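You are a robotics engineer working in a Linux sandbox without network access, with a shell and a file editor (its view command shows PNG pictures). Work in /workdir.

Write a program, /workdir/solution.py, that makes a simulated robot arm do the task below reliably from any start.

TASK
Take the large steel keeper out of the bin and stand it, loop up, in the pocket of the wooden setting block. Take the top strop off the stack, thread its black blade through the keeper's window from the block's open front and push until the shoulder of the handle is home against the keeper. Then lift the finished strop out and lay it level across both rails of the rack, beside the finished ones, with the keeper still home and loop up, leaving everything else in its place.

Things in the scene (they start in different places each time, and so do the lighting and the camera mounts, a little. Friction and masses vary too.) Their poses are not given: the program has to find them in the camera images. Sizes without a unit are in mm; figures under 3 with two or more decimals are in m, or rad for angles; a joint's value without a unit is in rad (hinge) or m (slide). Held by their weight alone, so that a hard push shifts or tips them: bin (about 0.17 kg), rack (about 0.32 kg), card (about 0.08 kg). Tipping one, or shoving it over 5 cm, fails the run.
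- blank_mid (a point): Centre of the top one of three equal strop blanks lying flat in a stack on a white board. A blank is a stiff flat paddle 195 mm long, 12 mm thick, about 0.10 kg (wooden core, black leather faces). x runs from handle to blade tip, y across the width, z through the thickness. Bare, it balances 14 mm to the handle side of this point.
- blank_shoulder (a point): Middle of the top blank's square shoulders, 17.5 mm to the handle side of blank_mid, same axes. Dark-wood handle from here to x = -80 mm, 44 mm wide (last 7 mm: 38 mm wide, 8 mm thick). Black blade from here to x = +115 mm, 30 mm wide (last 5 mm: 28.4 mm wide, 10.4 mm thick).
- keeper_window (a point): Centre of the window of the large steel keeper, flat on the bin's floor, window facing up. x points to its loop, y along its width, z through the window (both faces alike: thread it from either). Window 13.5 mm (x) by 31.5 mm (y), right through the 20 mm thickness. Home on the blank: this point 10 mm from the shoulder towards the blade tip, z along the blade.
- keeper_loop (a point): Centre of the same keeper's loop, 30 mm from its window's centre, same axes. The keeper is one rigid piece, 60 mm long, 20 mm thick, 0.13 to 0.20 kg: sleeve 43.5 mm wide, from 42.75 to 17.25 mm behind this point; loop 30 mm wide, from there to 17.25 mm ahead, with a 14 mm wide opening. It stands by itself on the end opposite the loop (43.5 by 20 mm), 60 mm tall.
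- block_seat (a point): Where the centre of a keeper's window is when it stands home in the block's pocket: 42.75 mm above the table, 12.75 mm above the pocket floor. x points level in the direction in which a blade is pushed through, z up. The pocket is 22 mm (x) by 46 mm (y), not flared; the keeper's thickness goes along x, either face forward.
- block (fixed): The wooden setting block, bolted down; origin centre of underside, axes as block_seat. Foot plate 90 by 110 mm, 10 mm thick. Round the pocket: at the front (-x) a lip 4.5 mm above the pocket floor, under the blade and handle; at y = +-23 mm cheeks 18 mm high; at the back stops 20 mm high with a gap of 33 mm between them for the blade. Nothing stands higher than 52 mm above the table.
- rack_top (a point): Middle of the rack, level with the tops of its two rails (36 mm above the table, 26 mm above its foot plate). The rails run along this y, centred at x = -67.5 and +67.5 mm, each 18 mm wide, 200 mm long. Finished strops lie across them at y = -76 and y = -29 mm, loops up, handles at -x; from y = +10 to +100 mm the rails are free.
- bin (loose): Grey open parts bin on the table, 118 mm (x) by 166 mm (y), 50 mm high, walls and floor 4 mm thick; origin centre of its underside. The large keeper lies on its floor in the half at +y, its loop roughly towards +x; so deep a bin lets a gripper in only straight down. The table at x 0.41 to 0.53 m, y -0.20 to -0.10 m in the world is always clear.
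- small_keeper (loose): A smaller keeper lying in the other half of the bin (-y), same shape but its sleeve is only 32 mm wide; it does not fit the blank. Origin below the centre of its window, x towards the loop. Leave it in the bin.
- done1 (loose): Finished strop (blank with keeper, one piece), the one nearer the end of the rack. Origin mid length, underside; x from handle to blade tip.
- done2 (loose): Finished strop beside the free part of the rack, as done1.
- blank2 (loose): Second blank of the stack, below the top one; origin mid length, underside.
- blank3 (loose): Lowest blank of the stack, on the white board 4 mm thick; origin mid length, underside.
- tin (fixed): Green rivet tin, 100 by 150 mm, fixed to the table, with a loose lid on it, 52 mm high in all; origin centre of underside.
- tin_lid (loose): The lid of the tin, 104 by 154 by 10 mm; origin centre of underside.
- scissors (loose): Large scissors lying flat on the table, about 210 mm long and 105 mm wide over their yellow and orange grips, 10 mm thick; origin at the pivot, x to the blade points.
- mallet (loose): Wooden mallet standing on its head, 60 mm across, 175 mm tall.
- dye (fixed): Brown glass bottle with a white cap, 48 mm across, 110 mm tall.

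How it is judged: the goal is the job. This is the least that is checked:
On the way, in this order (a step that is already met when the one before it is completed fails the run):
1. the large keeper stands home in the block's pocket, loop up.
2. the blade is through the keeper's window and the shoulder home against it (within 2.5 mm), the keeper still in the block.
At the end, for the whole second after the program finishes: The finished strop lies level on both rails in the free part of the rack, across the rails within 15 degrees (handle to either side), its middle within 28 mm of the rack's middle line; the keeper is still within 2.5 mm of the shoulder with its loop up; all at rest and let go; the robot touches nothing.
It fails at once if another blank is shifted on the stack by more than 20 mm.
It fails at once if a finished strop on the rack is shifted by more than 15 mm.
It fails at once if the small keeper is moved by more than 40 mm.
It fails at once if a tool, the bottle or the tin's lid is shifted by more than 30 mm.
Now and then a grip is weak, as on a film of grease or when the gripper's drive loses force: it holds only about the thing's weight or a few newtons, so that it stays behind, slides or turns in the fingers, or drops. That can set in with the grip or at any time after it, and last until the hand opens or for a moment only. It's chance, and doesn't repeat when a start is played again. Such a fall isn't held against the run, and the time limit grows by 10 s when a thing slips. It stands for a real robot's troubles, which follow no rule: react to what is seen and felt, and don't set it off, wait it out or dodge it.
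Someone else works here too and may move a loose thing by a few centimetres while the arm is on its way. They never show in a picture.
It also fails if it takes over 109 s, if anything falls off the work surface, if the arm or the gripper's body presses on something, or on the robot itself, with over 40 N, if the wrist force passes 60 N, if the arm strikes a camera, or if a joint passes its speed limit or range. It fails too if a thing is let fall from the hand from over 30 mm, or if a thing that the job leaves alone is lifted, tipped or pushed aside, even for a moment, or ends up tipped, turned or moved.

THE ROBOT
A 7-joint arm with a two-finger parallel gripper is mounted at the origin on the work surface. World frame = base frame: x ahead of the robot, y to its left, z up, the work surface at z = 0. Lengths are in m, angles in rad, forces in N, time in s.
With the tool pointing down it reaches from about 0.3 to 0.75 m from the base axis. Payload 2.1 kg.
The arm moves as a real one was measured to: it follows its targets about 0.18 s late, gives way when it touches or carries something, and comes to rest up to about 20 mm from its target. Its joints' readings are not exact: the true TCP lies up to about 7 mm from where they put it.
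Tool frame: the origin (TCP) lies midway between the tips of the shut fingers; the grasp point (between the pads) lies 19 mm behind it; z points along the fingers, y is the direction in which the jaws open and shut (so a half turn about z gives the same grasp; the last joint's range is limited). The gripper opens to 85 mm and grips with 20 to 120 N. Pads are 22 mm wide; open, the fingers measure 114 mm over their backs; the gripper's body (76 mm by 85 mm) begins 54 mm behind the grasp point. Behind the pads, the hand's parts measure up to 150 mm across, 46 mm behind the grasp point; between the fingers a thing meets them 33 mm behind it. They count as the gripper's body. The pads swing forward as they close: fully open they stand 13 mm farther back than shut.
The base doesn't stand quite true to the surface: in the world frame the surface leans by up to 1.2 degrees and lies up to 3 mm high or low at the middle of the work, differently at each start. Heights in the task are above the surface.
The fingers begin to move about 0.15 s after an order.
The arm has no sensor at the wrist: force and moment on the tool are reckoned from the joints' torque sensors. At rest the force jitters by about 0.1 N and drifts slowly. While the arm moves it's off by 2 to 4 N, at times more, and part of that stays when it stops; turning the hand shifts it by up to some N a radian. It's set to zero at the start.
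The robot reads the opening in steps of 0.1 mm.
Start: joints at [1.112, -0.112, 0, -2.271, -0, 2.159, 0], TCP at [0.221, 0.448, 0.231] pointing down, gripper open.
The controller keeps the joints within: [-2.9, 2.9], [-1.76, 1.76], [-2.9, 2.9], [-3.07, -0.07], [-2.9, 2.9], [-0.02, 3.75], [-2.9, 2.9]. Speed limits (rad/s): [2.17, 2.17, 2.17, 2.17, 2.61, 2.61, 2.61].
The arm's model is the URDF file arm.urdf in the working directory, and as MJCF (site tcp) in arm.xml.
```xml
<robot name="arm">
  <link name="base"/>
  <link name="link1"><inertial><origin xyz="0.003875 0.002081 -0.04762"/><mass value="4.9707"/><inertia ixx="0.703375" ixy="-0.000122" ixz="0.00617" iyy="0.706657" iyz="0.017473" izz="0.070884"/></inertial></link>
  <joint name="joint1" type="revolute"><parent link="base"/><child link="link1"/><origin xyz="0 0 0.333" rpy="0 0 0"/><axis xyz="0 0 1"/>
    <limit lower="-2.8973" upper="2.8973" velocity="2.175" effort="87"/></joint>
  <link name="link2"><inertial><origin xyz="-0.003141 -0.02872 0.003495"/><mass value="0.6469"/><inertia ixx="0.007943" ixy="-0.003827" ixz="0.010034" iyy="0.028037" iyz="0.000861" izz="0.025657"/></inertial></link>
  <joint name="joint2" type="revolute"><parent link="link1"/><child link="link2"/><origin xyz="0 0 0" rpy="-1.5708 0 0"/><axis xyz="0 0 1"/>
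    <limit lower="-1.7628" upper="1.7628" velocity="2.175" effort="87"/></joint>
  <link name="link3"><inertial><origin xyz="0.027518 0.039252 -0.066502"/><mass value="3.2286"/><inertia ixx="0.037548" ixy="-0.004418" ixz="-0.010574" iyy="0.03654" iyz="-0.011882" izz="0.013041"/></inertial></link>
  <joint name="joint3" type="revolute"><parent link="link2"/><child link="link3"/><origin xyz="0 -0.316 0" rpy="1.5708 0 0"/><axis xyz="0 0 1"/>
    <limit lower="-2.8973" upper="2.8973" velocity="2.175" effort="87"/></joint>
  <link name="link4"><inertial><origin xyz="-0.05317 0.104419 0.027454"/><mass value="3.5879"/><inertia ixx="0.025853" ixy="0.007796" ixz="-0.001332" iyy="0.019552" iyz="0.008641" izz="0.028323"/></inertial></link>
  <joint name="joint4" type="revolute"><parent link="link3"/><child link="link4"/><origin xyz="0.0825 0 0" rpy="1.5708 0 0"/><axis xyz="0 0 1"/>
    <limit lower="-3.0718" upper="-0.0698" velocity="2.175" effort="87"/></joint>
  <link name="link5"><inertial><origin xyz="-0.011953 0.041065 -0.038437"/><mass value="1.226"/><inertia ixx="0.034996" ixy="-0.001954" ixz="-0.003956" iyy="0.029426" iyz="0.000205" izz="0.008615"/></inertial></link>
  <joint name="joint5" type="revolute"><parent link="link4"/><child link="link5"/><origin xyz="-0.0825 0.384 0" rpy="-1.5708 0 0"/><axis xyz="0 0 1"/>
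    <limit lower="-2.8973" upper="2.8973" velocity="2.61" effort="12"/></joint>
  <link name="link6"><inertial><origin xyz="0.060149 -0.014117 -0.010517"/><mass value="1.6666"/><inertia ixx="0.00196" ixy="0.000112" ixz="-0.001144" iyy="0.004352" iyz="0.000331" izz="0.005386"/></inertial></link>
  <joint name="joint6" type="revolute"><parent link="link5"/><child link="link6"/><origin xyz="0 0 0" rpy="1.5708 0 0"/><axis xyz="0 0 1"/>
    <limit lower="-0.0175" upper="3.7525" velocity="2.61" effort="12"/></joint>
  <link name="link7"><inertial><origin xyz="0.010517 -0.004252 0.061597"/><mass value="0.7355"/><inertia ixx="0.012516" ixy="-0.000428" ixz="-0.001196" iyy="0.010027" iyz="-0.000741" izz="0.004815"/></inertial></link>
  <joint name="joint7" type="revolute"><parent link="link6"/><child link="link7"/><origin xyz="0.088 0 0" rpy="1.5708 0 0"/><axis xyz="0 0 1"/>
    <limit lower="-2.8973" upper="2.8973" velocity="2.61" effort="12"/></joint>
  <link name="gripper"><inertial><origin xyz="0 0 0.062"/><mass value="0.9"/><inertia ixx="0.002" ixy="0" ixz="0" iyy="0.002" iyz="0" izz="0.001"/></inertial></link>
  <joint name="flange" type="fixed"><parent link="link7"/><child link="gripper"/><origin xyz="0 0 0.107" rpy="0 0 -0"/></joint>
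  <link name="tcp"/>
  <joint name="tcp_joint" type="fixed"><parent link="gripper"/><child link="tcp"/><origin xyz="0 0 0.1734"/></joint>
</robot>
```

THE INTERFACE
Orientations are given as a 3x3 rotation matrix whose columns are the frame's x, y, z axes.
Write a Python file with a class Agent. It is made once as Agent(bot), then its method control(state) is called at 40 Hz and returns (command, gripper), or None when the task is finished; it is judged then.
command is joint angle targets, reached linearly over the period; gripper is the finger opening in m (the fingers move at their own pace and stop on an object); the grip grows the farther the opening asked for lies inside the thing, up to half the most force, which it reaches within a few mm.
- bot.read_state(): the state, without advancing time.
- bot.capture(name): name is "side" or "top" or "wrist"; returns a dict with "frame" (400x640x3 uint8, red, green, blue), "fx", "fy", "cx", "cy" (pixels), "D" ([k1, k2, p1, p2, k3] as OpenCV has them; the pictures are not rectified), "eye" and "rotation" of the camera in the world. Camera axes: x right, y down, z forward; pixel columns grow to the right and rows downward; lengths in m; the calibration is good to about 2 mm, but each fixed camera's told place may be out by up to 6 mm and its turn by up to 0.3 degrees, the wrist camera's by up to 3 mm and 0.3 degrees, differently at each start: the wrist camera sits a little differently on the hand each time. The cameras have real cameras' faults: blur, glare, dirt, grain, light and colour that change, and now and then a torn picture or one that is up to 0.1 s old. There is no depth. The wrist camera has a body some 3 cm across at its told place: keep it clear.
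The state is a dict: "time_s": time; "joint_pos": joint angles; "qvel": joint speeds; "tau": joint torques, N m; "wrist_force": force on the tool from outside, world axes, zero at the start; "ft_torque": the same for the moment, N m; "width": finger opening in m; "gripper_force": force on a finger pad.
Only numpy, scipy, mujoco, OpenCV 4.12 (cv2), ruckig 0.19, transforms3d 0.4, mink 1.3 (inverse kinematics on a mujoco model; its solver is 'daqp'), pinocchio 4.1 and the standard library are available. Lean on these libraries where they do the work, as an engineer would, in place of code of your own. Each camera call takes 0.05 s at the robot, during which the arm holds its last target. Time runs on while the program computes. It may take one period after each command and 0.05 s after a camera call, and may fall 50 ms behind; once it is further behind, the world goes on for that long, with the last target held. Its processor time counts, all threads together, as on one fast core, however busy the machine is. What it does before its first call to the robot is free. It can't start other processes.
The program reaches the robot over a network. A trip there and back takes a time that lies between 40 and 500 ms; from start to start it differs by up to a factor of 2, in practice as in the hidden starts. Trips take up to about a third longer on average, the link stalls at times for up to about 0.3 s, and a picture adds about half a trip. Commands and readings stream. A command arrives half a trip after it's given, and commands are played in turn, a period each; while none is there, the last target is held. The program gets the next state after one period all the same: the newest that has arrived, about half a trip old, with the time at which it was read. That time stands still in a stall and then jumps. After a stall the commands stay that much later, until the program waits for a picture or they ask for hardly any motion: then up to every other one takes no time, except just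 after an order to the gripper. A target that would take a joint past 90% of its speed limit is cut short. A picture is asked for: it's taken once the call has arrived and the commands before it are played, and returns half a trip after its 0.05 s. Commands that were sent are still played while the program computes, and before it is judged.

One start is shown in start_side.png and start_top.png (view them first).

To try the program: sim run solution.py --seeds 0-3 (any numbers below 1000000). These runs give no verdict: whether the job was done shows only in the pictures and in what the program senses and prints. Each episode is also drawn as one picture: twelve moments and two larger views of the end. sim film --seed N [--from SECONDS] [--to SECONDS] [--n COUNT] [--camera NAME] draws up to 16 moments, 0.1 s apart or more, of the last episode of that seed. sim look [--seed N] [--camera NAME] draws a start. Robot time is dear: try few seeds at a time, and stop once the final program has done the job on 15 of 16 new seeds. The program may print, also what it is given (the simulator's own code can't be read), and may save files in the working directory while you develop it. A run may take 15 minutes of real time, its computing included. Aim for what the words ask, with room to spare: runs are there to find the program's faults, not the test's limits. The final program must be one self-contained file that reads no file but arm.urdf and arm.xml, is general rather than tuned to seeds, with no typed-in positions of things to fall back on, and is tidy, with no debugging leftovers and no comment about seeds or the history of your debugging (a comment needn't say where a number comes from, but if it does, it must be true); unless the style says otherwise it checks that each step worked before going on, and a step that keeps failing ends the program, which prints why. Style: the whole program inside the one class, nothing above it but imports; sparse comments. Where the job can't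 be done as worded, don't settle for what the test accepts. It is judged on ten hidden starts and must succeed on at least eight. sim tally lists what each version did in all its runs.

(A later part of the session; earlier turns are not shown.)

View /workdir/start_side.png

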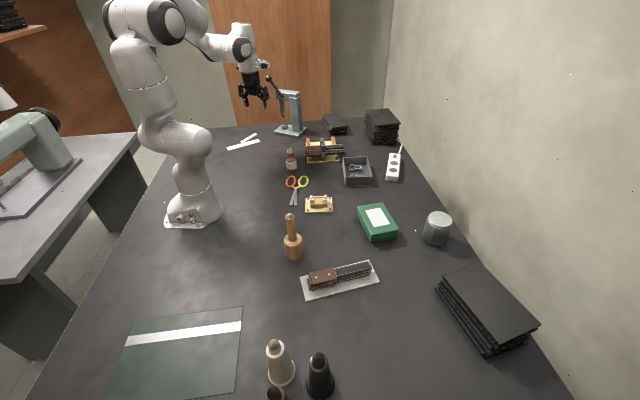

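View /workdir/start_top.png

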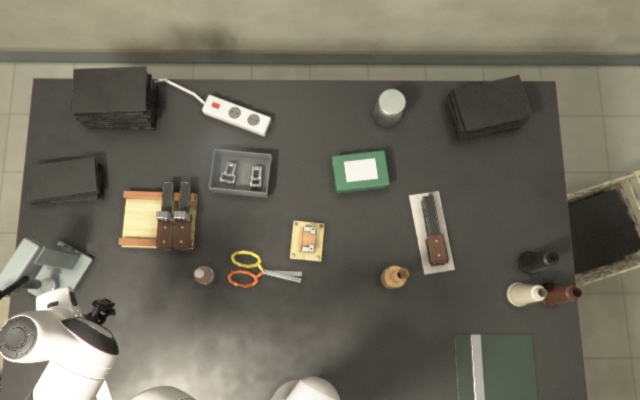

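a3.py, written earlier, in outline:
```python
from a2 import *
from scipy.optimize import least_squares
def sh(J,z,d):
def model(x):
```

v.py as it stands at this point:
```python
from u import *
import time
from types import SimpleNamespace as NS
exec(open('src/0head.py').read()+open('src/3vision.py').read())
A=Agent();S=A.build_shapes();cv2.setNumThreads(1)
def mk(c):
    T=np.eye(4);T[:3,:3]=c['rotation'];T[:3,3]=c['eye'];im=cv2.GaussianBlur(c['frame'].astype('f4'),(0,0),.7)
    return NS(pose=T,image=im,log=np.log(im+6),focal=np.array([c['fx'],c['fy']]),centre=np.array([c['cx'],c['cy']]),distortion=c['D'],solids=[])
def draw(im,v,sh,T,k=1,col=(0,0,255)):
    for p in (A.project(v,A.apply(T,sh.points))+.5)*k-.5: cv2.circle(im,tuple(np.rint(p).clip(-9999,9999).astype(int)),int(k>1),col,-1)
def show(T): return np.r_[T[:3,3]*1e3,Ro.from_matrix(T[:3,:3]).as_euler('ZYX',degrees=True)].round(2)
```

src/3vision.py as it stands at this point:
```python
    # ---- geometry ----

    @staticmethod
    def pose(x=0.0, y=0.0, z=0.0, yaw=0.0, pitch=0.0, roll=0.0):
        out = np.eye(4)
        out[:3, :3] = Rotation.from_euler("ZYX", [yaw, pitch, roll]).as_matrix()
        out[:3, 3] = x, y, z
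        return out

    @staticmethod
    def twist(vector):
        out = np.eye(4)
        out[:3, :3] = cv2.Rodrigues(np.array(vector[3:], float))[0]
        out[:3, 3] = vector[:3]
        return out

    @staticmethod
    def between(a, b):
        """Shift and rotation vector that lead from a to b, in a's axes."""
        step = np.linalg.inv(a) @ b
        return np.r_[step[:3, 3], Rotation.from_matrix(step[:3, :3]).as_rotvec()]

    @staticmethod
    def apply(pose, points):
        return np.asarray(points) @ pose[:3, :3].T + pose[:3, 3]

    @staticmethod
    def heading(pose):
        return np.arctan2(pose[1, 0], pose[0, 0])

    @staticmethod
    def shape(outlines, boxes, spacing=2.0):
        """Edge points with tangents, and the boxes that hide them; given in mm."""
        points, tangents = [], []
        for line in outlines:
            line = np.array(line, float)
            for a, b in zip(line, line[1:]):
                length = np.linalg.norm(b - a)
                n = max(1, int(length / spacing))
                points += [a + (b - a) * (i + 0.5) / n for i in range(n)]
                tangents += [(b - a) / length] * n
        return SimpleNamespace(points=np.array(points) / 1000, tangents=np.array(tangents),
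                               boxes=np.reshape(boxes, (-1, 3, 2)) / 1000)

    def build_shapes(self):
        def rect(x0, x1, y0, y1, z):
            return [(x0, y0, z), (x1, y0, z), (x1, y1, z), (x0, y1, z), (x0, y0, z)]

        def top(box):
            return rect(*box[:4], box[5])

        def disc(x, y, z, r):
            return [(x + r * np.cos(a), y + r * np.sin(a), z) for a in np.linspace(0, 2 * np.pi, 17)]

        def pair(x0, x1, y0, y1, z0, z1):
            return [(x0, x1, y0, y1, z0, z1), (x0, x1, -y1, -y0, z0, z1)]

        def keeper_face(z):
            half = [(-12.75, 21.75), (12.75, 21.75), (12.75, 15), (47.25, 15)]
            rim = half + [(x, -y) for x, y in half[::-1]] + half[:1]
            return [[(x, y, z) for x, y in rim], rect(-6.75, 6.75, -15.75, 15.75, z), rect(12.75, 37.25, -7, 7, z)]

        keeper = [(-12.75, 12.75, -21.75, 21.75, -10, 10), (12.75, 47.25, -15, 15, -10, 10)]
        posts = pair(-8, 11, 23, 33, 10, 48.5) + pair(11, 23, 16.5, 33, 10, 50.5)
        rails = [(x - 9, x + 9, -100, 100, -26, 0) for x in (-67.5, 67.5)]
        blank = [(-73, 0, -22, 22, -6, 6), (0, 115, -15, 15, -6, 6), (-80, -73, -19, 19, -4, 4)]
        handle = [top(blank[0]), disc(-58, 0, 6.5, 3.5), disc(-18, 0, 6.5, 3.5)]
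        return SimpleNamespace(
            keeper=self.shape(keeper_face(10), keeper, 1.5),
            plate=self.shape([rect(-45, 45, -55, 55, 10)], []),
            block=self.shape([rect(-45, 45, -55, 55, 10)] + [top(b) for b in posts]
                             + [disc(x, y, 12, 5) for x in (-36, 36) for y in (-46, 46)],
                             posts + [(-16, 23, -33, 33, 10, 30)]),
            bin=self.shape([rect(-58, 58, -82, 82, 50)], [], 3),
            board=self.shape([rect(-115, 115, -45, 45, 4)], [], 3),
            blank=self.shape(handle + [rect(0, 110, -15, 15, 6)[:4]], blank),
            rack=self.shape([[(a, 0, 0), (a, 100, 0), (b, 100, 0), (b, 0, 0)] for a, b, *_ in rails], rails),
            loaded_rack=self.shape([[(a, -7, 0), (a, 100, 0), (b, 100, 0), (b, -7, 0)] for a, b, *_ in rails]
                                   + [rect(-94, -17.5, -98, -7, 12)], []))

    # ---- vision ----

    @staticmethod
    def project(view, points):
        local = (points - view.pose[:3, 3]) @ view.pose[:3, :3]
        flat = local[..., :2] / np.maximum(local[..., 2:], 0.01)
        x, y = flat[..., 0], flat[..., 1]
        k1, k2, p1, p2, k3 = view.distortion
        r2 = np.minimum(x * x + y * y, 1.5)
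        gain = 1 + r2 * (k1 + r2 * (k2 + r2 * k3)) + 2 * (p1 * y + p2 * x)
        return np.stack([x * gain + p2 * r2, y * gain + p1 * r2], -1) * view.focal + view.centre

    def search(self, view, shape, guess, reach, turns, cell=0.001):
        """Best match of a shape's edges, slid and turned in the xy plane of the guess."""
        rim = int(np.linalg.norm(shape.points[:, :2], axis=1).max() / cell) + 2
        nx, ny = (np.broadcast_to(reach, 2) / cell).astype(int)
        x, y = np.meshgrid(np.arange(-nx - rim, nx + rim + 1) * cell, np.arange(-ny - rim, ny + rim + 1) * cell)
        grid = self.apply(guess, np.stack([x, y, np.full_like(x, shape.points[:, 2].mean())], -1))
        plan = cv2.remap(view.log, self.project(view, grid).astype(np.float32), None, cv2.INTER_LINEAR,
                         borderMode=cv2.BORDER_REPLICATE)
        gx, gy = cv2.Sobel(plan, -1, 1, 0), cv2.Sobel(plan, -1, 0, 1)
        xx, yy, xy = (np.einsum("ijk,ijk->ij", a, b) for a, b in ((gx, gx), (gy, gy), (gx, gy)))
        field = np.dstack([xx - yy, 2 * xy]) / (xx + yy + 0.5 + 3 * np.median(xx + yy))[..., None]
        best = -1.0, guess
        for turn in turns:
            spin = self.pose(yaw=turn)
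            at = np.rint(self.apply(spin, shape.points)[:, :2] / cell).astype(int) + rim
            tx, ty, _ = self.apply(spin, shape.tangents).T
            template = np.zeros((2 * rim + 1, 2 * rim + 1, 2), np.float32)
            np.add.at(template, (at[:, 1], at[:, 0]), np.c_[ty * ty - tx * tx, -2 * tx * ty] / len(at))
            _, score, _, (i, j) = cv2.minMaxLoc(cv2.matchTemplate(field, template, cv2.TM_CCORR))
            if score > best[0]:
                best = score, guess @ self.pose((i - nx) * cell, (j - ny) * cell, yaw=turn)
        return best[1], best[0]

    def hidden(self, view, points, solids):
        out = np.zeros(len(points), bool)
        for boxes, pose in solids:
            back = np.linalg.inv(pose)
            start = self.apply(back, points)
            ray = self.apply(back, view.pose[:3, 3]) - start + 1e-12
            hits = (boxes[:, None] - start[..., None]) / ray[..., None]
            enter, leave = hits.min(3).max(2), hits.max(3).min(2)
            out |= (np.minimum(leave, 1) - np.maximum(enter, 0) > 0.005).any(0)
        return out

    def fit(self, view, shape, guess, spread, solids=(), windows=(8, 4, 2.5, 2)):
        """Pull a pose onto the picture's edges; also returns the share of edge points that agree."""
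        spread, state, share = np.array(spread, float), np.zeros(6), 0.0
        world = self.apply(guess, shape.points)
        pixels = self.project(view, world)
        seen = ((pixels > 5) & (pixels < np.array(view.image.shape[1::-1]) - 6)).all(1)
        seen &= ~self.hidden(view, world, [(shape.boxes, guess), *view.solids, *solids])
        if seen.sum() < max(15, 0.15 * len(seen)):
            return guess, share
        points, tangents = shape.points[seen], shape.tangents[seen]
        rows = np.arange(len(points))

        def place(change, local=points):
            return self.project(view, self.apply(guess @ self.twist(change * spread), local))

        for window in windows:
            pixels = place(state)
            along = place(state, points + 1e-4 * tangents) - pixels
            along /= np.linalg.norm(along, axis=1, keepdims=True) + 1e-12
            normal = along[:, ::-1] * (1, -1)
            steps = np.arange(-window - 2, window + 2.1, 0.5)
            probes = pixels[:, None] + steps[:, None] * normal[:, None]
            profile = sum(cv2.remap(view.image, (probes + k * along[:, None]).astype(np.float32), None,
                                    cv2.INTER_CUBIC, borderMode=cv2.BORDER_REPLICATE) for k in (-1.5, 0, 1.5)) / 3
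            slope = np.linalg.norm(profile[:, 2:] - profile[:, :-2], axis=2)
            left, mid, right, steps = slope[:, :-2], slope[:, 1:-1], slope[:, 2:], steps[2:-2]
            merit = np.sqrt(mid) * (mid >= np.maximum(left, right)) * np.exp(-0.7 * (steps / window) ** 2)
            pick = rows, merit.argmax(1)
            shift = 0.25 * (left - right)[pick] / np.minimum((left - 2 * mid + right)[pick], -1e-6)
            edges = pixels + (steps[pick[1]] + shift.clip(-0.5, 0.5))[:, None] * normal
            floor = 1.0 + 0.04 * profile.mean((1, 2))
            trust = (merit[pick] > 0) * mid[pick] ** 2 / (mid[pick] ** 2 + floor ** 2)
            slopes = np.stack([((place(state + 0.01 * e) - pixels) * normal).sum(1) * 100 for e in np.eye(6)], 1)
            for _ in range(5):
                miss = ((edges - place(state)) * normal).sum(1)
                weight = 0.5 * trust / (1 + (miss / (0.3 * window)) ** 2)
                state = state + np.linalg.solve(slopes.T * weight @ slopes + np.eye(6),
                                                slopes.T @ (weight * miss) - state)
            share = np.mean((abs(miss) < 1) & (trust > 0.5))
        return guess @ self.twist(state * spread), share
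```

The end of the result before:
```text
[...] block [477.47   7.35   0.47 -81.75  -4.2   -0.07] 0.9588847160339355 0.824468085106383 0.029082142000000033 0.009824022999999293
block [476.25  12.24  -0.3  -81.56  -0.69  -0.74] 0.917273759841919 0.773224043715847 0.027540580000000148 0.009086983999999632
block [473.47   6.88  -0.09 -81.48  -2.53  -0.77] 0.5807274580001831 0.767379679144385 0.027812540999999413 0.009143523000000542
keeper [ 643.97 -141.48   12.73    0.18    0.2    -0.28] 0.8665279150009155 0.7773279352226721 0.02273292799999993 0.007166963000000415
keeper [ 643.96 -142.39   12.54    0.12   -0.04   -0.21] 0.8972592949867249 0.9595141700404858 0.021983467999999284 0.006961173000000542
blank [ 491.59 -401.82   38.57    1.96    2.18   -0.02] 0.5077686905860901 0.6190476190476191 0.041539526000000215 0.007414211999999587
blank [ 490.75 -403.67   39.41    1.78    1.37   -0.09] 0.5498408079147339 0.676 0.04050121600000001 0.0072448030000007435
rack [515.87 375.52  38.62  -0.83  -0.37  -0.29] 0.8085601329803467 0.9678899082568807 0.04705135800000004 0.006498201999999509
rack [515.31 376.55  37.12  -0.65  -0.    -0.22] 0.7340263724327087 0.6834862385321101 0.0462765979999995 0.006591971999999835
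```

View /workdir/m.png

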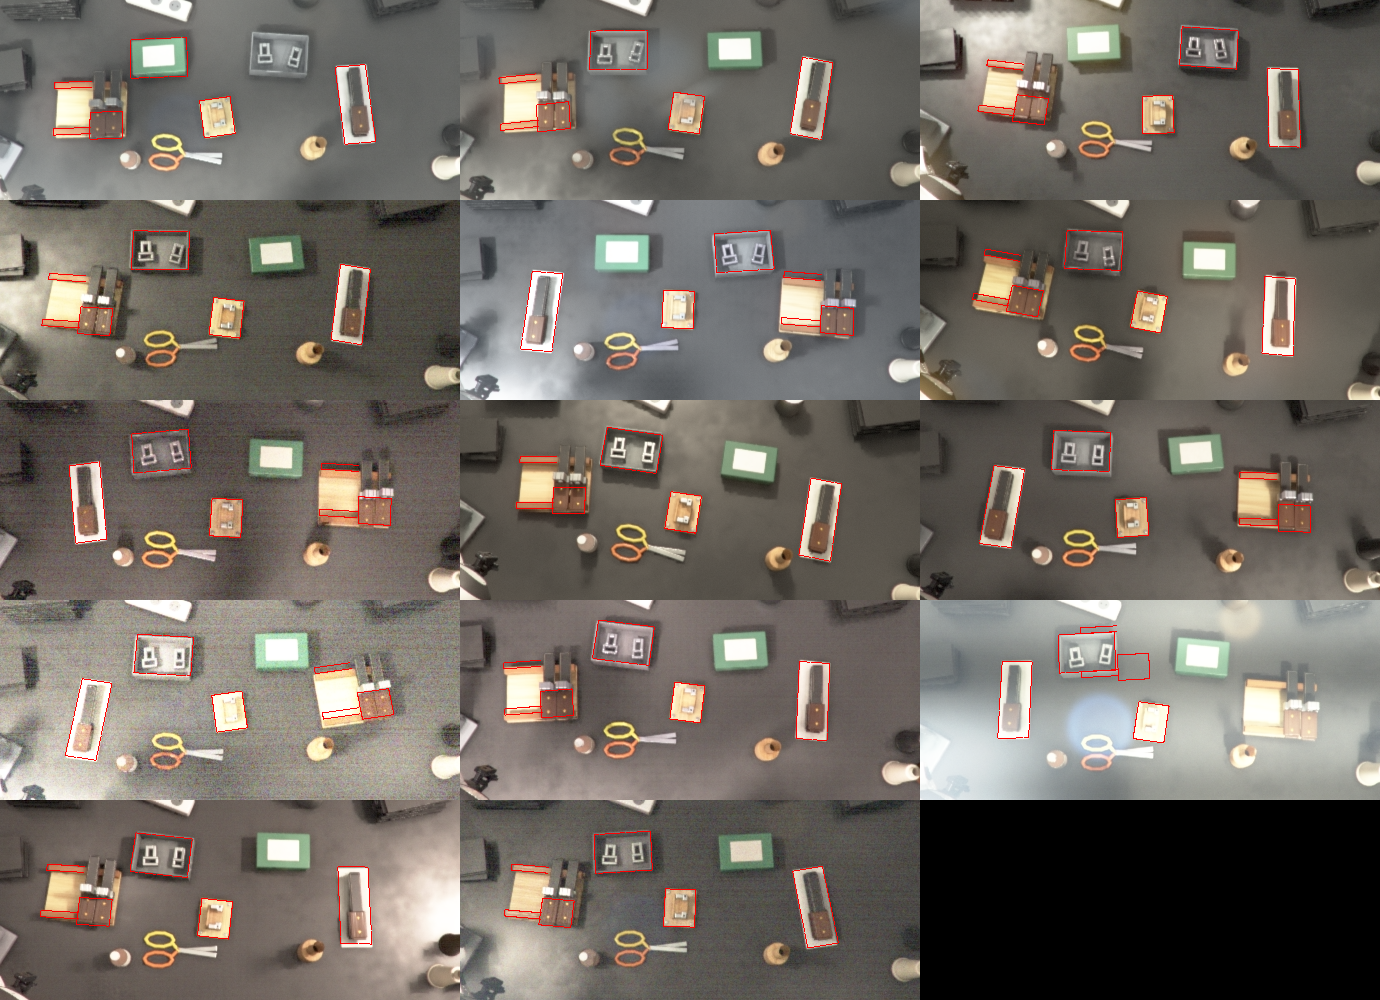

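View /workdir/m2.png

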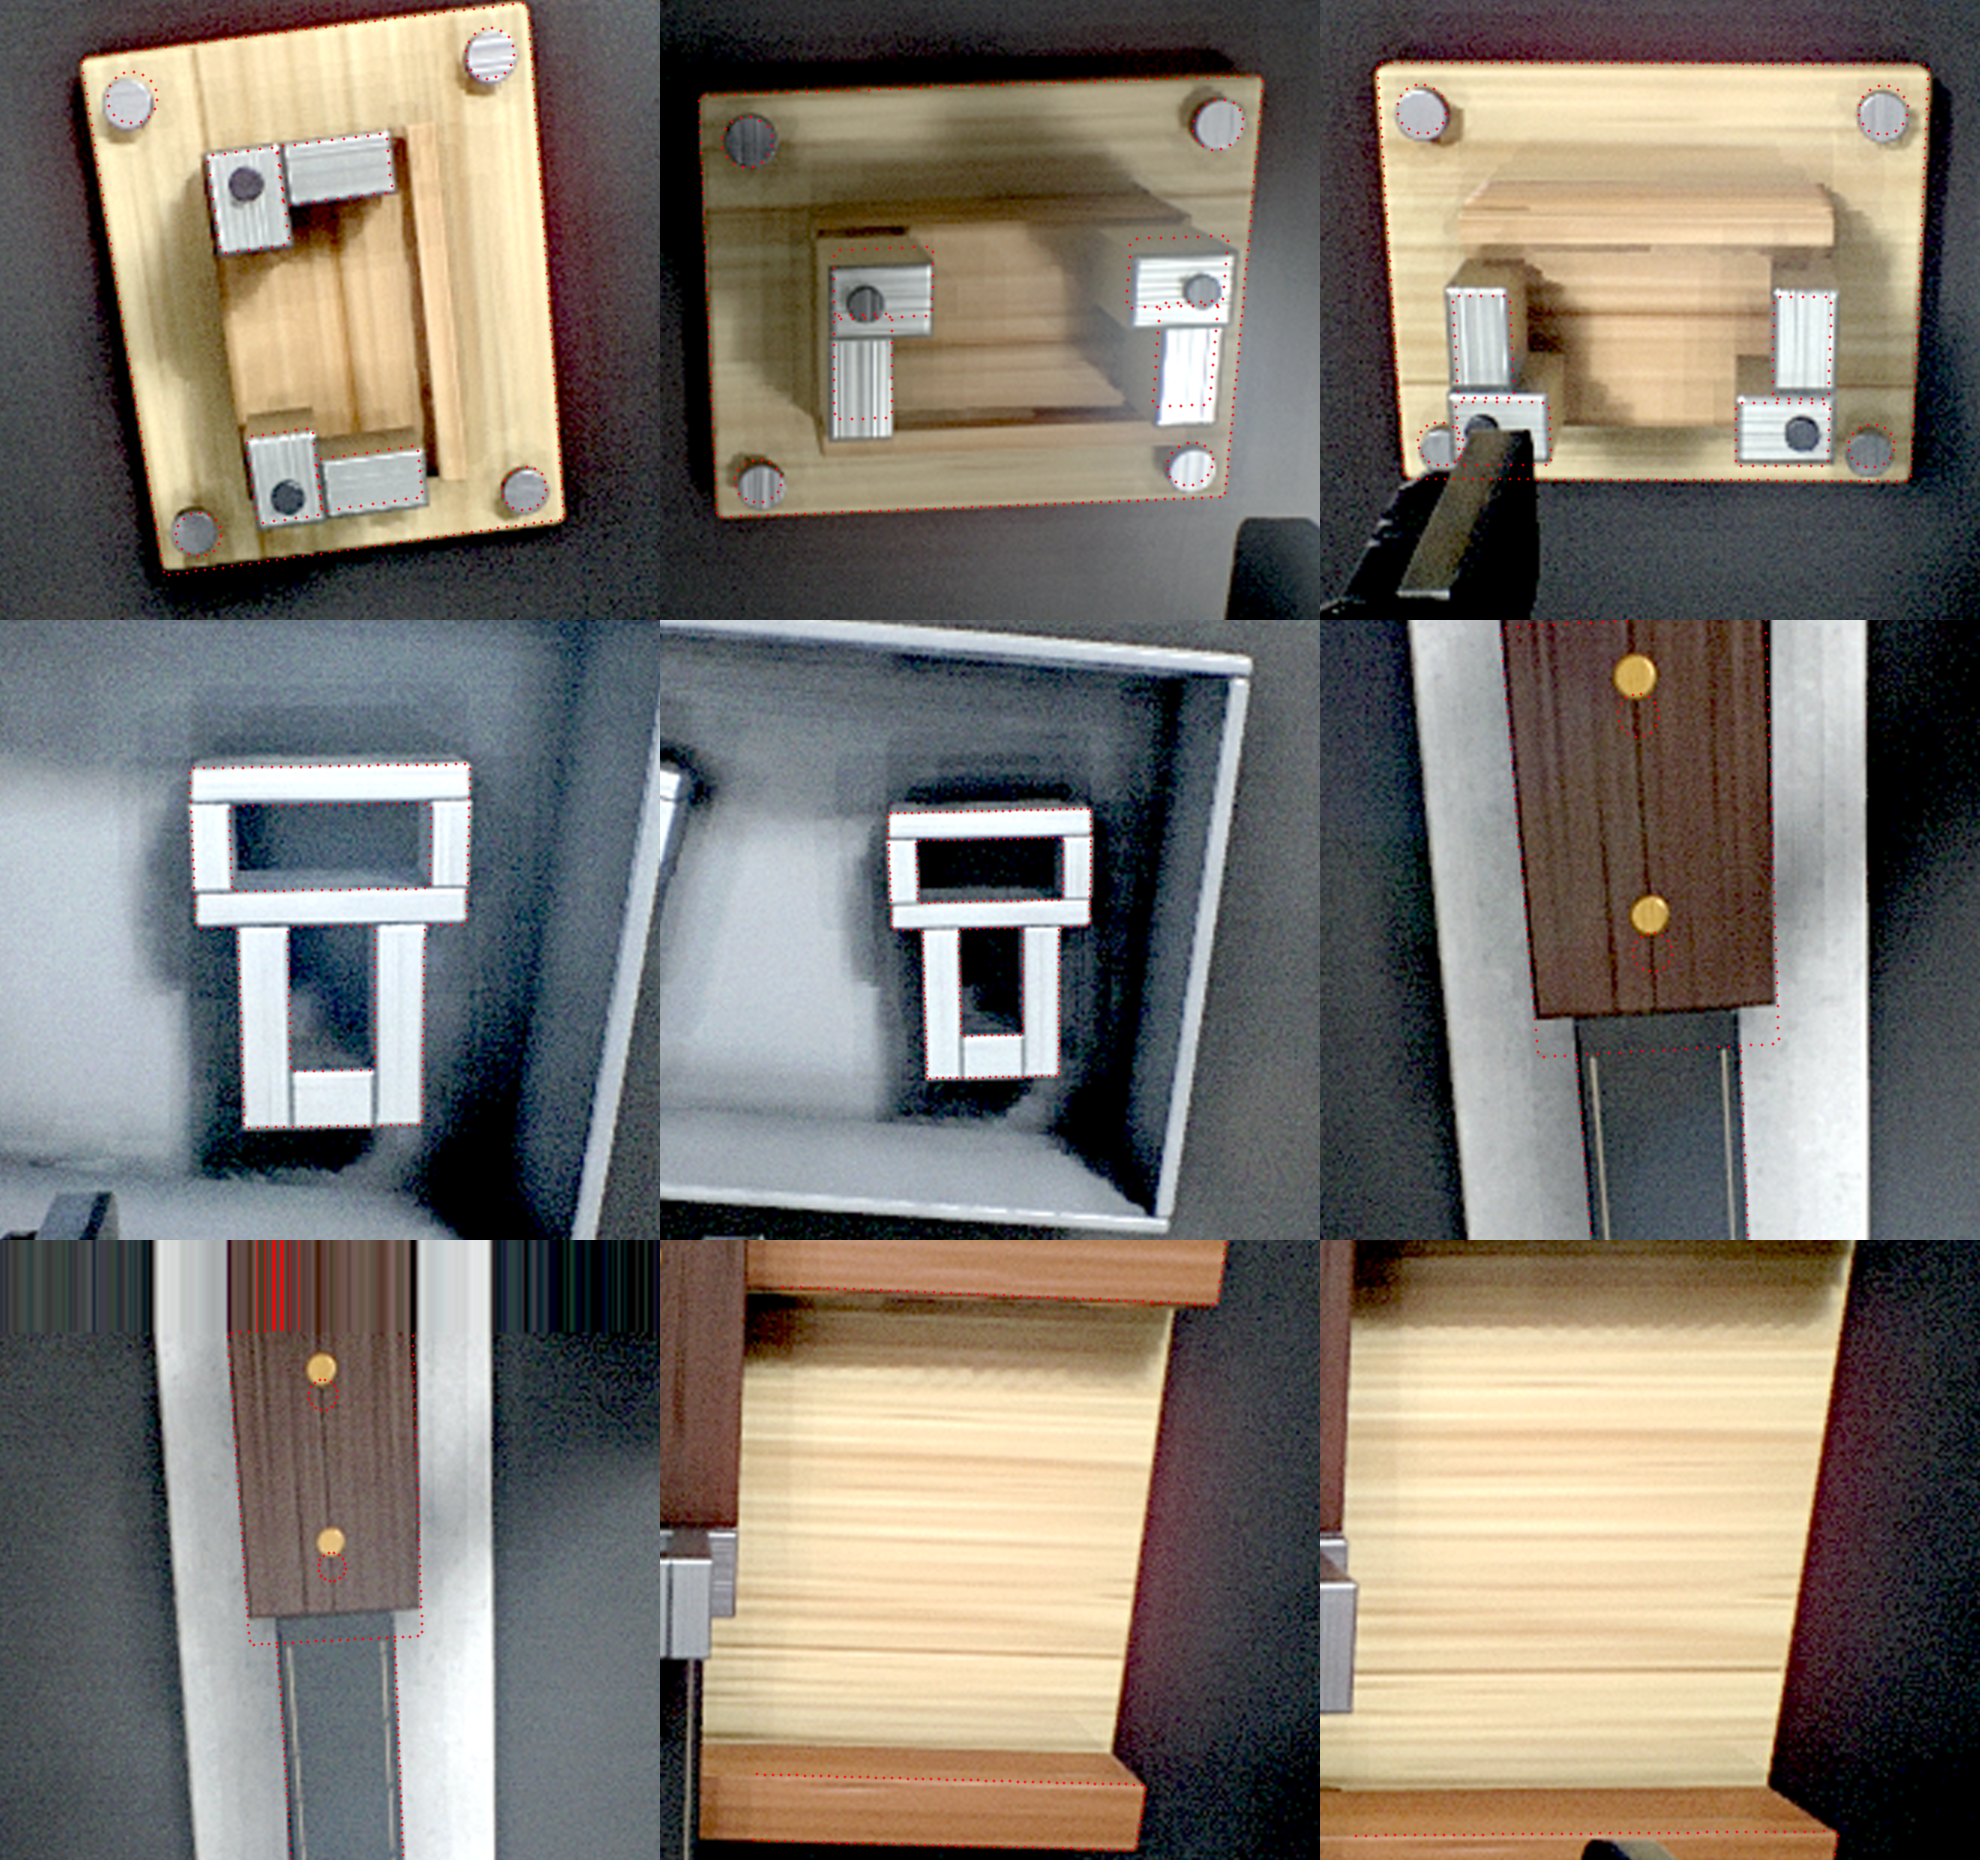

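```bash
cd /workdir; cat > ba.py <<'E'
from v import *
from scipy.optimize import least_squares
def rect(x0,x1,y0,y1,z,n=10):
    c=np.array([(x0,y0,z),(x1,y0,z),(x1,y1,z),(x0,y1,z),(x0,y0,z)]);return [seg(a,b,n) for a,b in zip(c,c[1:])]
def seg(a,b,n=10):
    a=np.array(a,float);b=np.array(b,float);u=np.linspace(.12,.88,n)[:,None];return np.c_[a+u*(b-a),np.tile((b-a)/np.linalg.norm(b-a),(n,1))]
def disc(x,y,z,r):
    a=np.arange(20)*np.pi/10;return [np.c_[x+r*np.cos(a),y+r*np.sin(a),z+0*a,-np.sin(a),np.cos(a),0*a]]
def bundle(views,poses,model,x0,sig=2.,ps=[.01]*3+[.03]*3,wins=(5,3,2,1.5,1.5)):
    n=len(x0);x=np.r_[x0,np.zeros(6*len(views))];ps=np.array(ps)
    def px(x,i,d=0):
        m=np.vstack(model(x[:n]));return A.project(views[i],A.apply(poses[i]@A.twist(x[n+6*i:n+6*i+6]*ps),(m[:,:3]+d*m[:,3:])/1e3))
    for w in wins:
        ob=[]
        for i,v in enumerate(views):
            p=px(x,i);a=px(x,i,.1)-p;a/=np.linalg.norm(a,axis=1)[:,None];N=a[:,::-1]*(1,-1);s=np.arange(-w-.5,w+.51,.125)
            pr=cv2.remap(v.image,(p[:,None]+s[:,None]*N[:,None]).astype('f4'),None,cv2.INTER_LANCZOS4);g=np.linalg.norm(pr[:,8:]-pr[:,:-8],axis=2);k=g.argmax(1)
            ob.append((p+s[4:-4][k][:,None]*N,N*((k>0)&(k<g.shape[1]-1)&(g.max(1)>2))[:,None]))
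        r=least_squares(lambda x:np.concatenate([((px(x,i)-e)*N).sum(1) for i,(e,N) in enumerate(ob)]+[(x[:n]-x0)/sig*.3,x[n:]*.5]),x,loss='soft_l1',f_scale=.3,max_nfev=12);x=r.x
    print(x[:n].round(2),np.mean(abs(r.fun)))
    P=[poses[i]@A.twist(x[n+6*i:n+6*i+6]*ps) for i in range(len(views))]
    for T in P: print(show(T))
    return x[:n],P
def block(x):
    pc,bx,by,bz,br,c0,co,cz,s1,so,sz,sx,sy,sr=x
    o=rect(pc-45,pc+45,-55,55,10,25)
    for s in (1,-1):
        o+=rect(c0,11,23*s,co*s,cz)+rect(11,s1,16.5*s,so*s,sz)+disc(pc+bx,by*s,bz,br)+disc(pc-bx,by*s,bz,br)+disc(sx,sy*s,sz+.7,sr)
    return o
def blank(x): return rect(-73,0,-22,22,6,20)+disc(x[0],0,6.4,x[2])+disc(x[1],0,6.4,x[2])
if __name__=='__main__':
    l,p=pickle.load(open('d/e1.pkl','rb'))
    bundle([mk(p[i]) for i in (8,9,10)],[A.pose(.477,.0095,0,-1.425),A.pose(.476,.0145,0,-1.425),A.pose(.473,.009,0,-1.425)],block,[2.5,36,46,12,5,-8,33,48.5,24,33,50.5,17.5,27,3])
    bundle([mk(p[i]) for i in (5,6)],[A.pose(.4835,-.404,.039,.033),A.pose(.4845,-.402,.0385,.033)],blank,[-58,-18,3.5])
    v=mk(p[10]);H=np.eye(4);H[:3,3],H[:3,:3]=fk(p[10]['st']['joint_pos']);print(repr(np.linalg.inv(H)@v.pose))
    for c in p[1:]:
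        H[:3,3],H[:3,:3]=fk(c['st']['joint_pos']);print(show(np.linalg.inv(H)@mk(c).pose),c['st']['width'])
E
python ba.py; cat > a4.py <<'E'
from a3 import *
R=[];B=[]
acc=np.zeros_like(v)
for i in range(3,len(t)-3): acc[i]=(v[i+2]-v[i-2])/max(ts[i+2]-ts[i-2],.05)
for i in range(3,len(t)-3):
    if not(t[i]<38 or t[i]>75):continue
    Dt.qpos[:]=q[i];Dt.qvel[:]=v[i];Dt.qacc[:]=acc[i];mujoco.mj_inverse(M,Dt);y=Y[i]-(Dt.qfrc_inverse-G[i])
    for j in range(7):
        if abs(v[i,j])>.015:
            e=np.eye(7)[j];R.append(np.r_[e*np.sign(v[i,j]),e,e*v[i,j],Js[i,2,j]]);B.append(y[j])
R=np.array(R);B=np.array(B);r=least_squares(lambda x:R@x-B,np.zeros(22),loss='soft_l1',f_scale=.05);print(r.x[:21].reshape(3,7),r.x[21:],np.median(abs(r.fun)))
E
python a4.py | tail -3
```

```text
[ 4.   35.98 45.04 16.4   4.77 -7.04 32.98 52.64 23.2  32.71 55.69 17.63 27.68  3.18] 0.33459430310733634
[476.83  11.35  -0.19 -81.67  -0.57   0.12]
[475.44  16.38  -1.42 -81.45   0.66  -1.47]
[472.88  10.96   0.01 -81.64  -1.88  -0.89]
[-57.02 -16.65   3.23] 0.2774274367178642
[ 484.16 -403.66   44.08    2.09   -4.7    -0.2 ]
[ 484.44 -402.08   41.13    2.44   -5.67   -1.58]
array([[-0.0007,  0.9615,  0.2746, -0.0688],
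       [-1.    , -0.0005, -0.0006,  0.0216],
       [-0.0005, -0.2746,  0.9615, -0.1424],
       [ 0.    ,  0.    ,  0.    ,  1.    ]])
[ -68.85   21.64 -142.43  -90.04    0.03  -15.94] 0.084966
[ -68.85   21.64 -142.42  -90.03    0.03  -15.94] 0.084966
[ -68.85   21.64 -142.42  -90.03    0.03  -15.94] 0.084966
[ -68.85   21.64 -142.42  -90.04    0.03  -15.94] 0.084966
[ -68.85   21.64 -142.43  -90.04    0.03  -15.94] 0.084966
[ -68.85   21.64 -142.43  -90.04    0.03  -15.94] 0.084966
[ -68.85   21.64 -142.42  -90.04    0.03  -15.94] 0.084966
[ -68.85   21.64 -142.43  -90.04    0.03  -15.94] 0.084966
[ -68.85   21.63 -142.43  -90.03    0.03  -15.94] 0.084966
[ -68.85   21.64 -142.43  -90.04    0.03  -15.94] 0.084966
[ -68.85   21.63 -142.43  -90.03    0.03  -15.94] 0.0
[ -68.85   21.64 -142.42  -90.03    0.03  -15.94] 0.0
[[ 0.7667  1.1906  0.7295  1.0146  0.8557  0.5785  0.5014]
 [-0.1987 -0.7458 -0.208   0.6203 -0.0428  0.0495  0.0042]
 [ 1.1095  0.1922 -0.6455  0.0067 -0.6522 -0.334   0.054 ]] [1.4903] 0.05491000572065169
```

```bash
cd /workdir; cat > src/1main.py <<'E'
    PERIOD = 0.025
    FLANGE = 0.1734
    TILT = np.pi / 4
    CLEAR_SPOT = (0.47, -0.15)

    # The arm's impedance and friction, fitted to its logged motion.
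    JOINT_SPRING = np.diag([40.0, 30, 50, 25, 35, 25, 10])
    JOINT_DAMPER = np.diag([4.0, 6, 5, 5, 3, 2, 1])
    HAND_SPRING = np.diag([400.0, 400, 400, 15, 15, 15])
    HAND_DAMPER = np.diag([37.0, 37, 37, 2, 2, 2])
    FRICTION = np.array([0.77, 1.19, 0.72, 1.0, 0.85, 0.58, 0.5])
    TORQUE_OFFSET = np.array([-0.3, -1.0, -0.3, 0.4, 0.0, 0.05, -0.02])
    UNMODELLED_WEIGHT = 1.5

    class Setback(Exception):
        """A step did not work and may be tried again."""

    def __init__(self, bot):
        cv2.setNumThreads(1)
        self.bot = bot
        self.shapes = self.build_shapes()
        self.model = mujoco.MjModel.from_xml_path("arm.xml")
        self.data = mujoco.MjData(self.model)
        self.solver = mink.Configuration(self.model)
        self.reach_task = mink.FrameTask("tcp", "site", position_cost=3.0, orientation_cost=1.0)
        self.elbow_task = mink.PostureTask(self.model, cost=[0, 0, 0.3, 0, 0, 0, 0])
        self.elbow_task.set_target(np.zeros(7))
        self.limits = [mink.ConfigurationLimit(self.model, min_distance_from_limits=0.08)]

        self.state = bot.read_state()
        self.plan = deque([np.array(self.state["joint_pos"])] * 24, maxlen=24)
        self.solver.update(self.plan[-1])
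        self.target = self.forward(self.plan[-1])
        self.readings = deque([self.state] * 8, maxlen=8)
        self.trim = self.TORQUE_OFFSET.copy()
        self.ticks = 0
        self.opening = 0.085
        self.load = 0.0
        self.held_width = None
        self.mount = np.eye(4)
        self.steps = self.run()

    def control(self, state):
        self.state = state
        self.readings.append(state)
        self.ticks += 1
        command = next(self.steps, None)
        return None if command is None else (command, self.opening)

E
cat > src/2motion.py <<'E'
    # ---- motion ----

    def forward(self, joints):
        self.data.qpos[:] = joints
        mujoco.mj_kinematics(self.model, self.data)
        out = np.eye(4)
        out[:3, :3] = self.data.site("tcp").xmat.reshape(3, 3)
        out[:3, 3] = self.data.site("tcp").xpos
        return out

    def hand(self):
        return self.forward(np.mean([r["joint_pos"] for r in self.readings], 0))

    def force(self):
        return np.mean([r["wrist_force"] for r in self.readings], 0)

    def down(self, x=0.0, y=0.0, z=0.0, yaw=0.0, tilt=0.0):
        return self.pose(x, y, z, yaw, tilt, np.pi)

    @staticmethod
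    def tip_setback(width):
        return 0.057 * (0.995 - np.sqrt(1 - (width / 0.114 - 0.1) ** 2))

    def command(self, target, learn=True, dither=True):
        """Joint targets that cancel the arm's lag, sag and friction; dither frees resting joints."""
        if np.linalg.norm(self.force()) > 32 and self.ticks > self.calm_after:
            self.calm_after = self.ticks + 80
            raise self.Setback("the hand ran into something")
        if self.held_width and self.state["width"] < self.held_width - 0.004:
            self.held_width, self.load = None, 0.0
            raise self.Setback("the part slipped out of the fingers")
        self.target = target
        self.reach_task.set_target(mink.SE3.from_matrix(target))
        for _ in range(2):
            step = mink.solve_ik(self.solver, [self.reach_task, self.elbow_task], 1.0, "daqp",
                                 damping=1e-4, limits=self.limits)
            self.solver.integrate_inplace(step, 1.0)
        joints = self.solver.q
        speed = (joints - self.plan[-1]) / self.PERIOD
        accel = (joints - 2 * self.plan[-1] + self.plan[-2]) / self.PERIOD ** 2
        self.plan.append(joints)

        # The link's delay varies, so the reading is compared with the nearest recent target.
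        errors = np.array(self.plan)[:-5] - self.state["joint_pos"]
        error = errors[np.linalg.norm(errors, axis=1).argmin()]

        flange = self.apply(self.forward(joints), (0, 0, -self.FLANGE))
        mujoco.mj_fwdPosition(self.model, self.data)
        jac, tip_jac, inertial = np.zeros((6, 7)), np.zeros((3, 7)), np.zeros(7)
        mujoco.mj_jac(self.model, self.data, jac[:3], jac[3:], flange, self.model.body("gripper").id)
        mujoco.mj_jacSite(self.model, self.data, tip_jac, None, self.model.site("tcp").id)
        mujoco.mj_mulM(self.model, self.data, inertial, accel.clip(-6, 6))
        spring = self.JOINT_SPRING + jac.T @ self.HAND_SPRING @ jac
        damper = self.JOINT_DAMPER + jac.T @ self.HAND_DAMPER @ jac

        if learn and np.ptp(errors, axis=0).max() < 0.03:
            self.trim += 0.9 * self.PERIOD * (spring @ error).clip(-0.5, 0.5)
            self.trim = self.trim.clip(self.TORQUE_OFFSET - 2, self.TORQUE_OFFSET + 2)
        sliding = (speed / 0.03).clip(-1, 1)
        shake = 1.1 * dither * (1 if self.ticks % 8 < 4 else -1) * np.array([1, 1, -1, 1, 1, -1, 1])
        torque = (damper @ speed + inertial + self.trim + tip_jac[2] * (self.UNMODELLED_WEIGHT + self.load)
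                  + self.FRICTION * (sliding + (1 - abs(sliding)) * shake))
        return joints + np.linalg.solve(spring, torque)

    def move(self, *goals, speed=0.45, blend=0.03, learn=True):
        """Straight legs through the goals, each starting when the last has `blend` left to go."""
        legs, start, begin = [], self.target, 0.0
        for a, b in zip((start, *goals), goals):
            shift = b[:3, 3] - a[:3, 3]
            turn = Rotation.from_matrix(b[:3, :3] @ a[:3, :3].T).as_rotvec()
            swing = np.linalg.norm(shift - 0.28 * (b[:3, 2] - a[:3, 2]))
            length = max(np.linalg.norm(shift), swing, 0.33 * np.linalg.norm(turn), 1e-5)
            wish, profile = ruckig.InputParameter(1), ruckig.Trajectory(1)
            wish.target_position, wish.max_velocity = [length], [speed]
            wish.max_acceleration, wish.max_jerk = [1.2], [6.0]
            ruckig.Ruckig(1).calculate(wish, profile)
            legs.append((begin, profile, shift / length, turn / length))
            begin += next((t for t in np.arange(profile.duration / 2, profile.duration, self.PERIOD)
                           if profile.at_time(t)[0][0] > length - blend), profile.duration)
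        end = max(begin + profile.duration for begin, profile, _, _ in legs)
        for now in np.arange(self.PERIOD, end + self.PERIOD, self.PERIOD):
            target = start.copy()
            for begin, profile, shift, turn in legs:
                gone = profile.at_time(np.clip(now - begin, 0, profile.duration))[0][0]
                target[:3, 3] += gone * shift
                target[:3, :3] = cv2.Rodrigues(gone * turn)[0] @ target[:3, :3]
            yield self.command(target, learn)

    def wait(self, seconds, learn=False, dither=True):
        for _ in range(round(seconds / self.PERIOD)):
            yield self.command(self.target, learn, dither)

    def settle(self, tolerance=0.0006, point=(0, 0, 0), patience=2.0):
        for _ in range(round(patience / self.PERIOD)):
            yield self.command(self.target)
            hand = self.hand()
            if (np.linalg.norm(self.apply(hand, point) - self.apply(self.target, point)) < tolerance
                    and np.linalg.norm(self.between(hand, self.target)[3:]) < 10 * tolerance):
                return

    def raised(self, pose, height):
        return self.pose(z=height) @ pose

    def grip(self, width):
        self.opening = 0.0
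        for _ in range(80):
            yield self.command(self.target, learn=False)
            widths = [r["width"] for r in self.readings]
            if np.ptp(widths[3:]) < 0.0003 and (self.state["gripper_force"] > 1 or widths[-1] < 0.005):
                break
        if abs(self.state["width"] - width) > 0.003:
            raise self.Setback(f"the fingers closed to {self.state['width'] * 1000:.1f} mm, not {width * 1000:.1f}")
        self.held_width = self.state["width"]

    def release(self, opening):
        self.held_width, self.load, self.opening = None, 0.0, opening
        for _ in range(60):
            yield self.command(self.target, learn=False, dither=False)
            if self.state["width"] > opening - 0.005:
                break

    def look(self):
        yield from self.wait(0.25, dither=False)
        return self.capture("wrist")

    def capture(self, name):
        shot = self.bot.capture(name)
        self.state = self.bot.read_state()
        self.readings.extend([self.state] * self.readings.maxlen)
        self.plan.extend([self.plan[-1]] * self.plan.maxlen)
        image = cv2.GaussianBlur(shot["frame"].astype(np.float32), (0, 0), 0.7)
        view = SimpleNamespace(image=image, log=np.log(image + 6), pose=self.pose(*shot["eye"]), solids=[],
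                               focal=np.array([shot["fx"], shot["fy"]]), centre=np.array([shot["cx"], shot["cy"]]),
                               distortion=shot["D"], hand=self.hand())
        view.pose[:3, :3] = shot["rotation"]
        if name == "wrist":
            view.pose = view.hand @ self.mount @ np.linalg.inv(view.hand) @ view.pose
            y, z = self.state["width"] / 2, -self.tip_setback(self.state["width"])
            finger = np.array([[(-0.013, 0.013), (y - 0.001, y + 0.01), (z - 0.04, z + 0.002)],
                               [(-0.02, 0.02), (y - 0.004, y + 0.033), (z - 0.1, z - 0.036)]])
            view.solids = [(np.r_[finger, finger * np.array([[1], [-1], [1]])], view.hand)]
        return view

E
sed -i 's/        self.ticks = 0/        self.ticks = self.calm_after = 0/' src/1main.py
python - <<'E'
s=open('src/3vision.py').read()
def R(a,b):
    global s
    assert a in s,a
    s=s.replace(a,b)
R('''def shape(outlines, boxes, spacing=2.0):
        """Edge points with tangents, and the boxes that hide them; given in mm."""''','''def shape(outlines, boxes=(), spacing=2.0, tints=()):
        """Edge points, the boxes that hide them, and areas that are coloured (+) or grey (-); all in mm."""''')
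R('''        return SimpleNamespace(points=np.array(points) / 1000, tangents=np.array(tangents),
''','''        spots = [(x / 1000, y / 1000, 0, weight / 100) for x0, x1, y0, y1, weight in tints
                 for x in np.linspace(x0, x1, 10) for y in np.linspace(y0, y1, 10)]
        return SimpleNamespace(points=np.array(points) / 1000, tangents=np.array(tangents),
                               spots=np.reshape(spots, (-1, 4)),
''')
a=s.index("        posts = pair");b=s.index("    # ---- vision")
s=s[:a]+'''        shoulders = [[(12.75, s * 15, -10), (12.75, s * 21.75, -10), (12.75, s * 21.75, 10), (12.75, s * 15, 10)]
                     for s in (-1, 1)]
        crown = [(47.25, y, z) for y, z, _ in rect(-15, 15, -10, 10, 0)]
        plate = rect(-41.5, 48.5, -55, 55, 10)
        posts = pair(-7, 11, 23, 33, 10, 49) + pair(11, 23, 16.5, 33, 10, 51)
        bolts = [disc(x, y, 13, 4.7) for x in (-32.5, 39.5) for y in (-45, 45)]
        rails = [(x - 9, x + 9, -100, 100, -26, 0) for x in (-67.5, 67.5)]
        free_rails = [[(a, 0, 0), (a, 100, 0), (b, 100, 0), (b, 0, 0)] for a, b, *_ in rails]
        rail_ends = [line[1:3] for line in free_rails]
        blank = [(-73, 0, -22, 22, -6, 6), (0, 115, -15, 15, -6, 6), (-80, -73, -19, 19, -4, 4)]
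        rivets = [disc(x, 0, 6.4, 3.3) for x in (-57.5, -17.5)]
        return SimpleNamespace(
            keeper=self.shape(keeper_face(10), keeper, 1.5),
            standing_keeper=self.shape([crown] + shoulders, keeper, 1.0),
            plate=self.shape([plate], tints=[(-35, 42, -50, 50, 0.4)]),
            block=self.shape([plate] + [top(b) for b in posts] + bolts, posts + [(-16, 23, -33, 33, 10, 30)]),
            bin=self.shape([rect(-58, 58, -82, 82, 50)], tints=[(-45, 45, -70, 70, -0.8)]),
            board=self.shape([rect(-115, 115, -45, 45, 4)], tints=[(-90, -25, -15, 15, 0.2), (0, 100, -35, 35, -0.3)]),
            blank=self.shape([top(blank[0]), rect(0, 110, -15, 15, 6)[:4]] + 3 * rivets, blank,
                             tints=[(-70, -2, -20, 20, 0.2), (2, 40, -13, 13, -0.2)]),
            rack=self.shape(free_rails + 3 * rail_ends, rails,
                            tints=[(-72, 72, 0, 96, 0.5), (-90, -25, -95, 0, 0.3), (-72, 72, 106, 130, -0.3)]))

'''+s[b:]
R('''        best = -1.0, guess
''','''        hue = plan - plan.mean(2, keepdims=True)
        colour = np.linalg.norm(hue - np.median(hue[::4, ::4], (0, 1)), axis=2)
        field = np.dstack([field, np.tanh((2 * colour / np.percentile(colour[::4, ::4], 95).clip(0.1)) ** 2)])
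        best = -1.0, guess
''')
R('''2 * rim + 1, 2), np.float32)
            np.add.at(template, (at[:, 1], at[:, 0]), np.c_[ty * ty - tx * tx, -2 * tx * ty] / len(at))
''','''2 * rim + 1, 3), np.float32)
            np.add.at(template[..., :2], (at[:, 1], at[:, 0]), np.c_[ty * ty - tx * tx, -2 * tx * ty] / len(at))
            at = np.rint(self.apply(spin, shape.spots[:, :3])[:, :2] / cell).astype(int) + rim
            np.add.at(template[..., 2], (at[:, 1], at[:, 0]), shape.spots[:, 3])
''')
R("np.linalg.norm(shape.points[:, :2], axis=1)","np.linalg.norm(np.r_[shape.points[:, :2], shape.spots[:, :2]], axis=1)")
open('src/3vision.py','w').write(s)
E
sed -i "s/loaded_rack/rack/" t1.py; python t1.py
```

```text
[466.  27. -81.] 1.26  [ 643. -162.   -6.] 0.54  [ 490. -381.    3.] 1.06  [505. 393.  -0.] 1.23   0.72
[481. -18. -99.] 1.20  [658. 171.  -0.] 0.54  [ 523. -384.  -11.] 1.07  [514. 405.   3.] 1.15   0.72
[454. -27. -87.] 1.25  [ 646. -174.   -3.] 0.77  [ 484. -396.   -0.] 1.03  [517. 378.  -6.] 1.21   0.76
[469. -18. -96.] 1.24  [658. 174.  -0.] 0.74  [ 517. -387.   -9.] 1.07  [505. 396.  -6.] 1.07   0.72
[481.   9. -93.] 1.25  [ 640. -186.    3.] 0.64  [484. 402.  -6.] 0.90  [ 475. -384.   -6.] 1.34   0.77
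[484.  -9. -99.] 1.23  [643. 162.   3.] 0.48  [ 502. -393.   -0.] 0.92  [523. 390.  -3.] 1.23   0.72
[469. -18. -93.] 1.23  [655. 171.   6.] 0.41  [511. 381.   9.] 1.01  [ 550. -384.   -0.] 1.20   0.71
[475.  12. -93.] 1.23  [634. 174.  -0.] 0.75  [ 496. -387.   -6.] 1.07  [520. 393.   6.] 1.50   0.71
[463.  15. -84.] 1.25  [646. 162.  -0.] 0.65  [487. 387.  -6.] 1.09  [ 538. -378.   -0.] 1.24   0.72
[490. -18. -84.] 0.97  [661. 162.  -6.] 0.53  [490. 390. -11.] 0.69  [ 520. -375.    6.] 1.03   0.73
[487. -24. -96.] 1.23  [652. 162.  -6.] 0.64  [ 502. -396.   -3.] 1.07  [505. 402.   6.] 1.19   0.72
[445.  -9. -99.] 0.96  [646. 174.   3.] 0.68  [517. 390.  -0.] 0.80  [ 502. -378.   -3.] 0.89   0.75
[460.  21. -96.] 1.24  [637. 171.  -6.] 0.71  [ 505. -393.   -0.] 0.91  [526. 399.  -6.] 1.41   0.71
[490.  15. -93.] 1.26  [649. 174.   3.] 0.65  [ 490. -384.    9.] 1.01  [535. 405.  -6.] 1.23   0.73
block [476.92  10.9   -0.31 -81.72  -0.22  -0.08] 1.2949345111846924 0.8537234042553191 0.049389769999999444 0.010864534000001314
block [475.79  15.62  -0.03 -81.54  -0.84  -0.68] 1.2301664352416992 0.8333333333333334 0.04992013899999925 0.010486514000000113
block [472.98  10.69   0.69 -81.55  -1.15  -0.59] 0.9140828251838684 0.7506702412868632 0.048539657999999264 0.010222874000000104
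keeper [ 643.97 -141.48   12.73    0.18    0.2    -0.28] 0.8665279150009155 0.7773279352226721 0.037805824999999516 0.007876573000000775
keeper [ 643.96 -142.39   12.54    0.12   -0.04   -0.21] 0.8972592949867249 0.9595141700404858 0.03661135399999971 0.007661973000001154
blank [ 490.88 -401.84   38.51    1.96    2.03    0.  ] 0.5072425603866577 0.6112759643916914 0.07238717800000138 0.00967397400000003
blank [ 490.75 -403.63   39.14    1.61    1.2    -0.18] 0.5634365081787109 0.6538461538461539 0.07437404800000103 0.009478453999999914
rack [515.88 375.5   38.7   -0.83  -0.3   -0.3 ] 1.4975035190582275 0.9705882352941176 0.09334294599999993 0.008587773000000354
rack [515.31 376.52  37.17  -0.66   0.06  -0.23] 1.4177188873291016 0.7463235294117647 0.09199803599999967 0.008512563000000029
```

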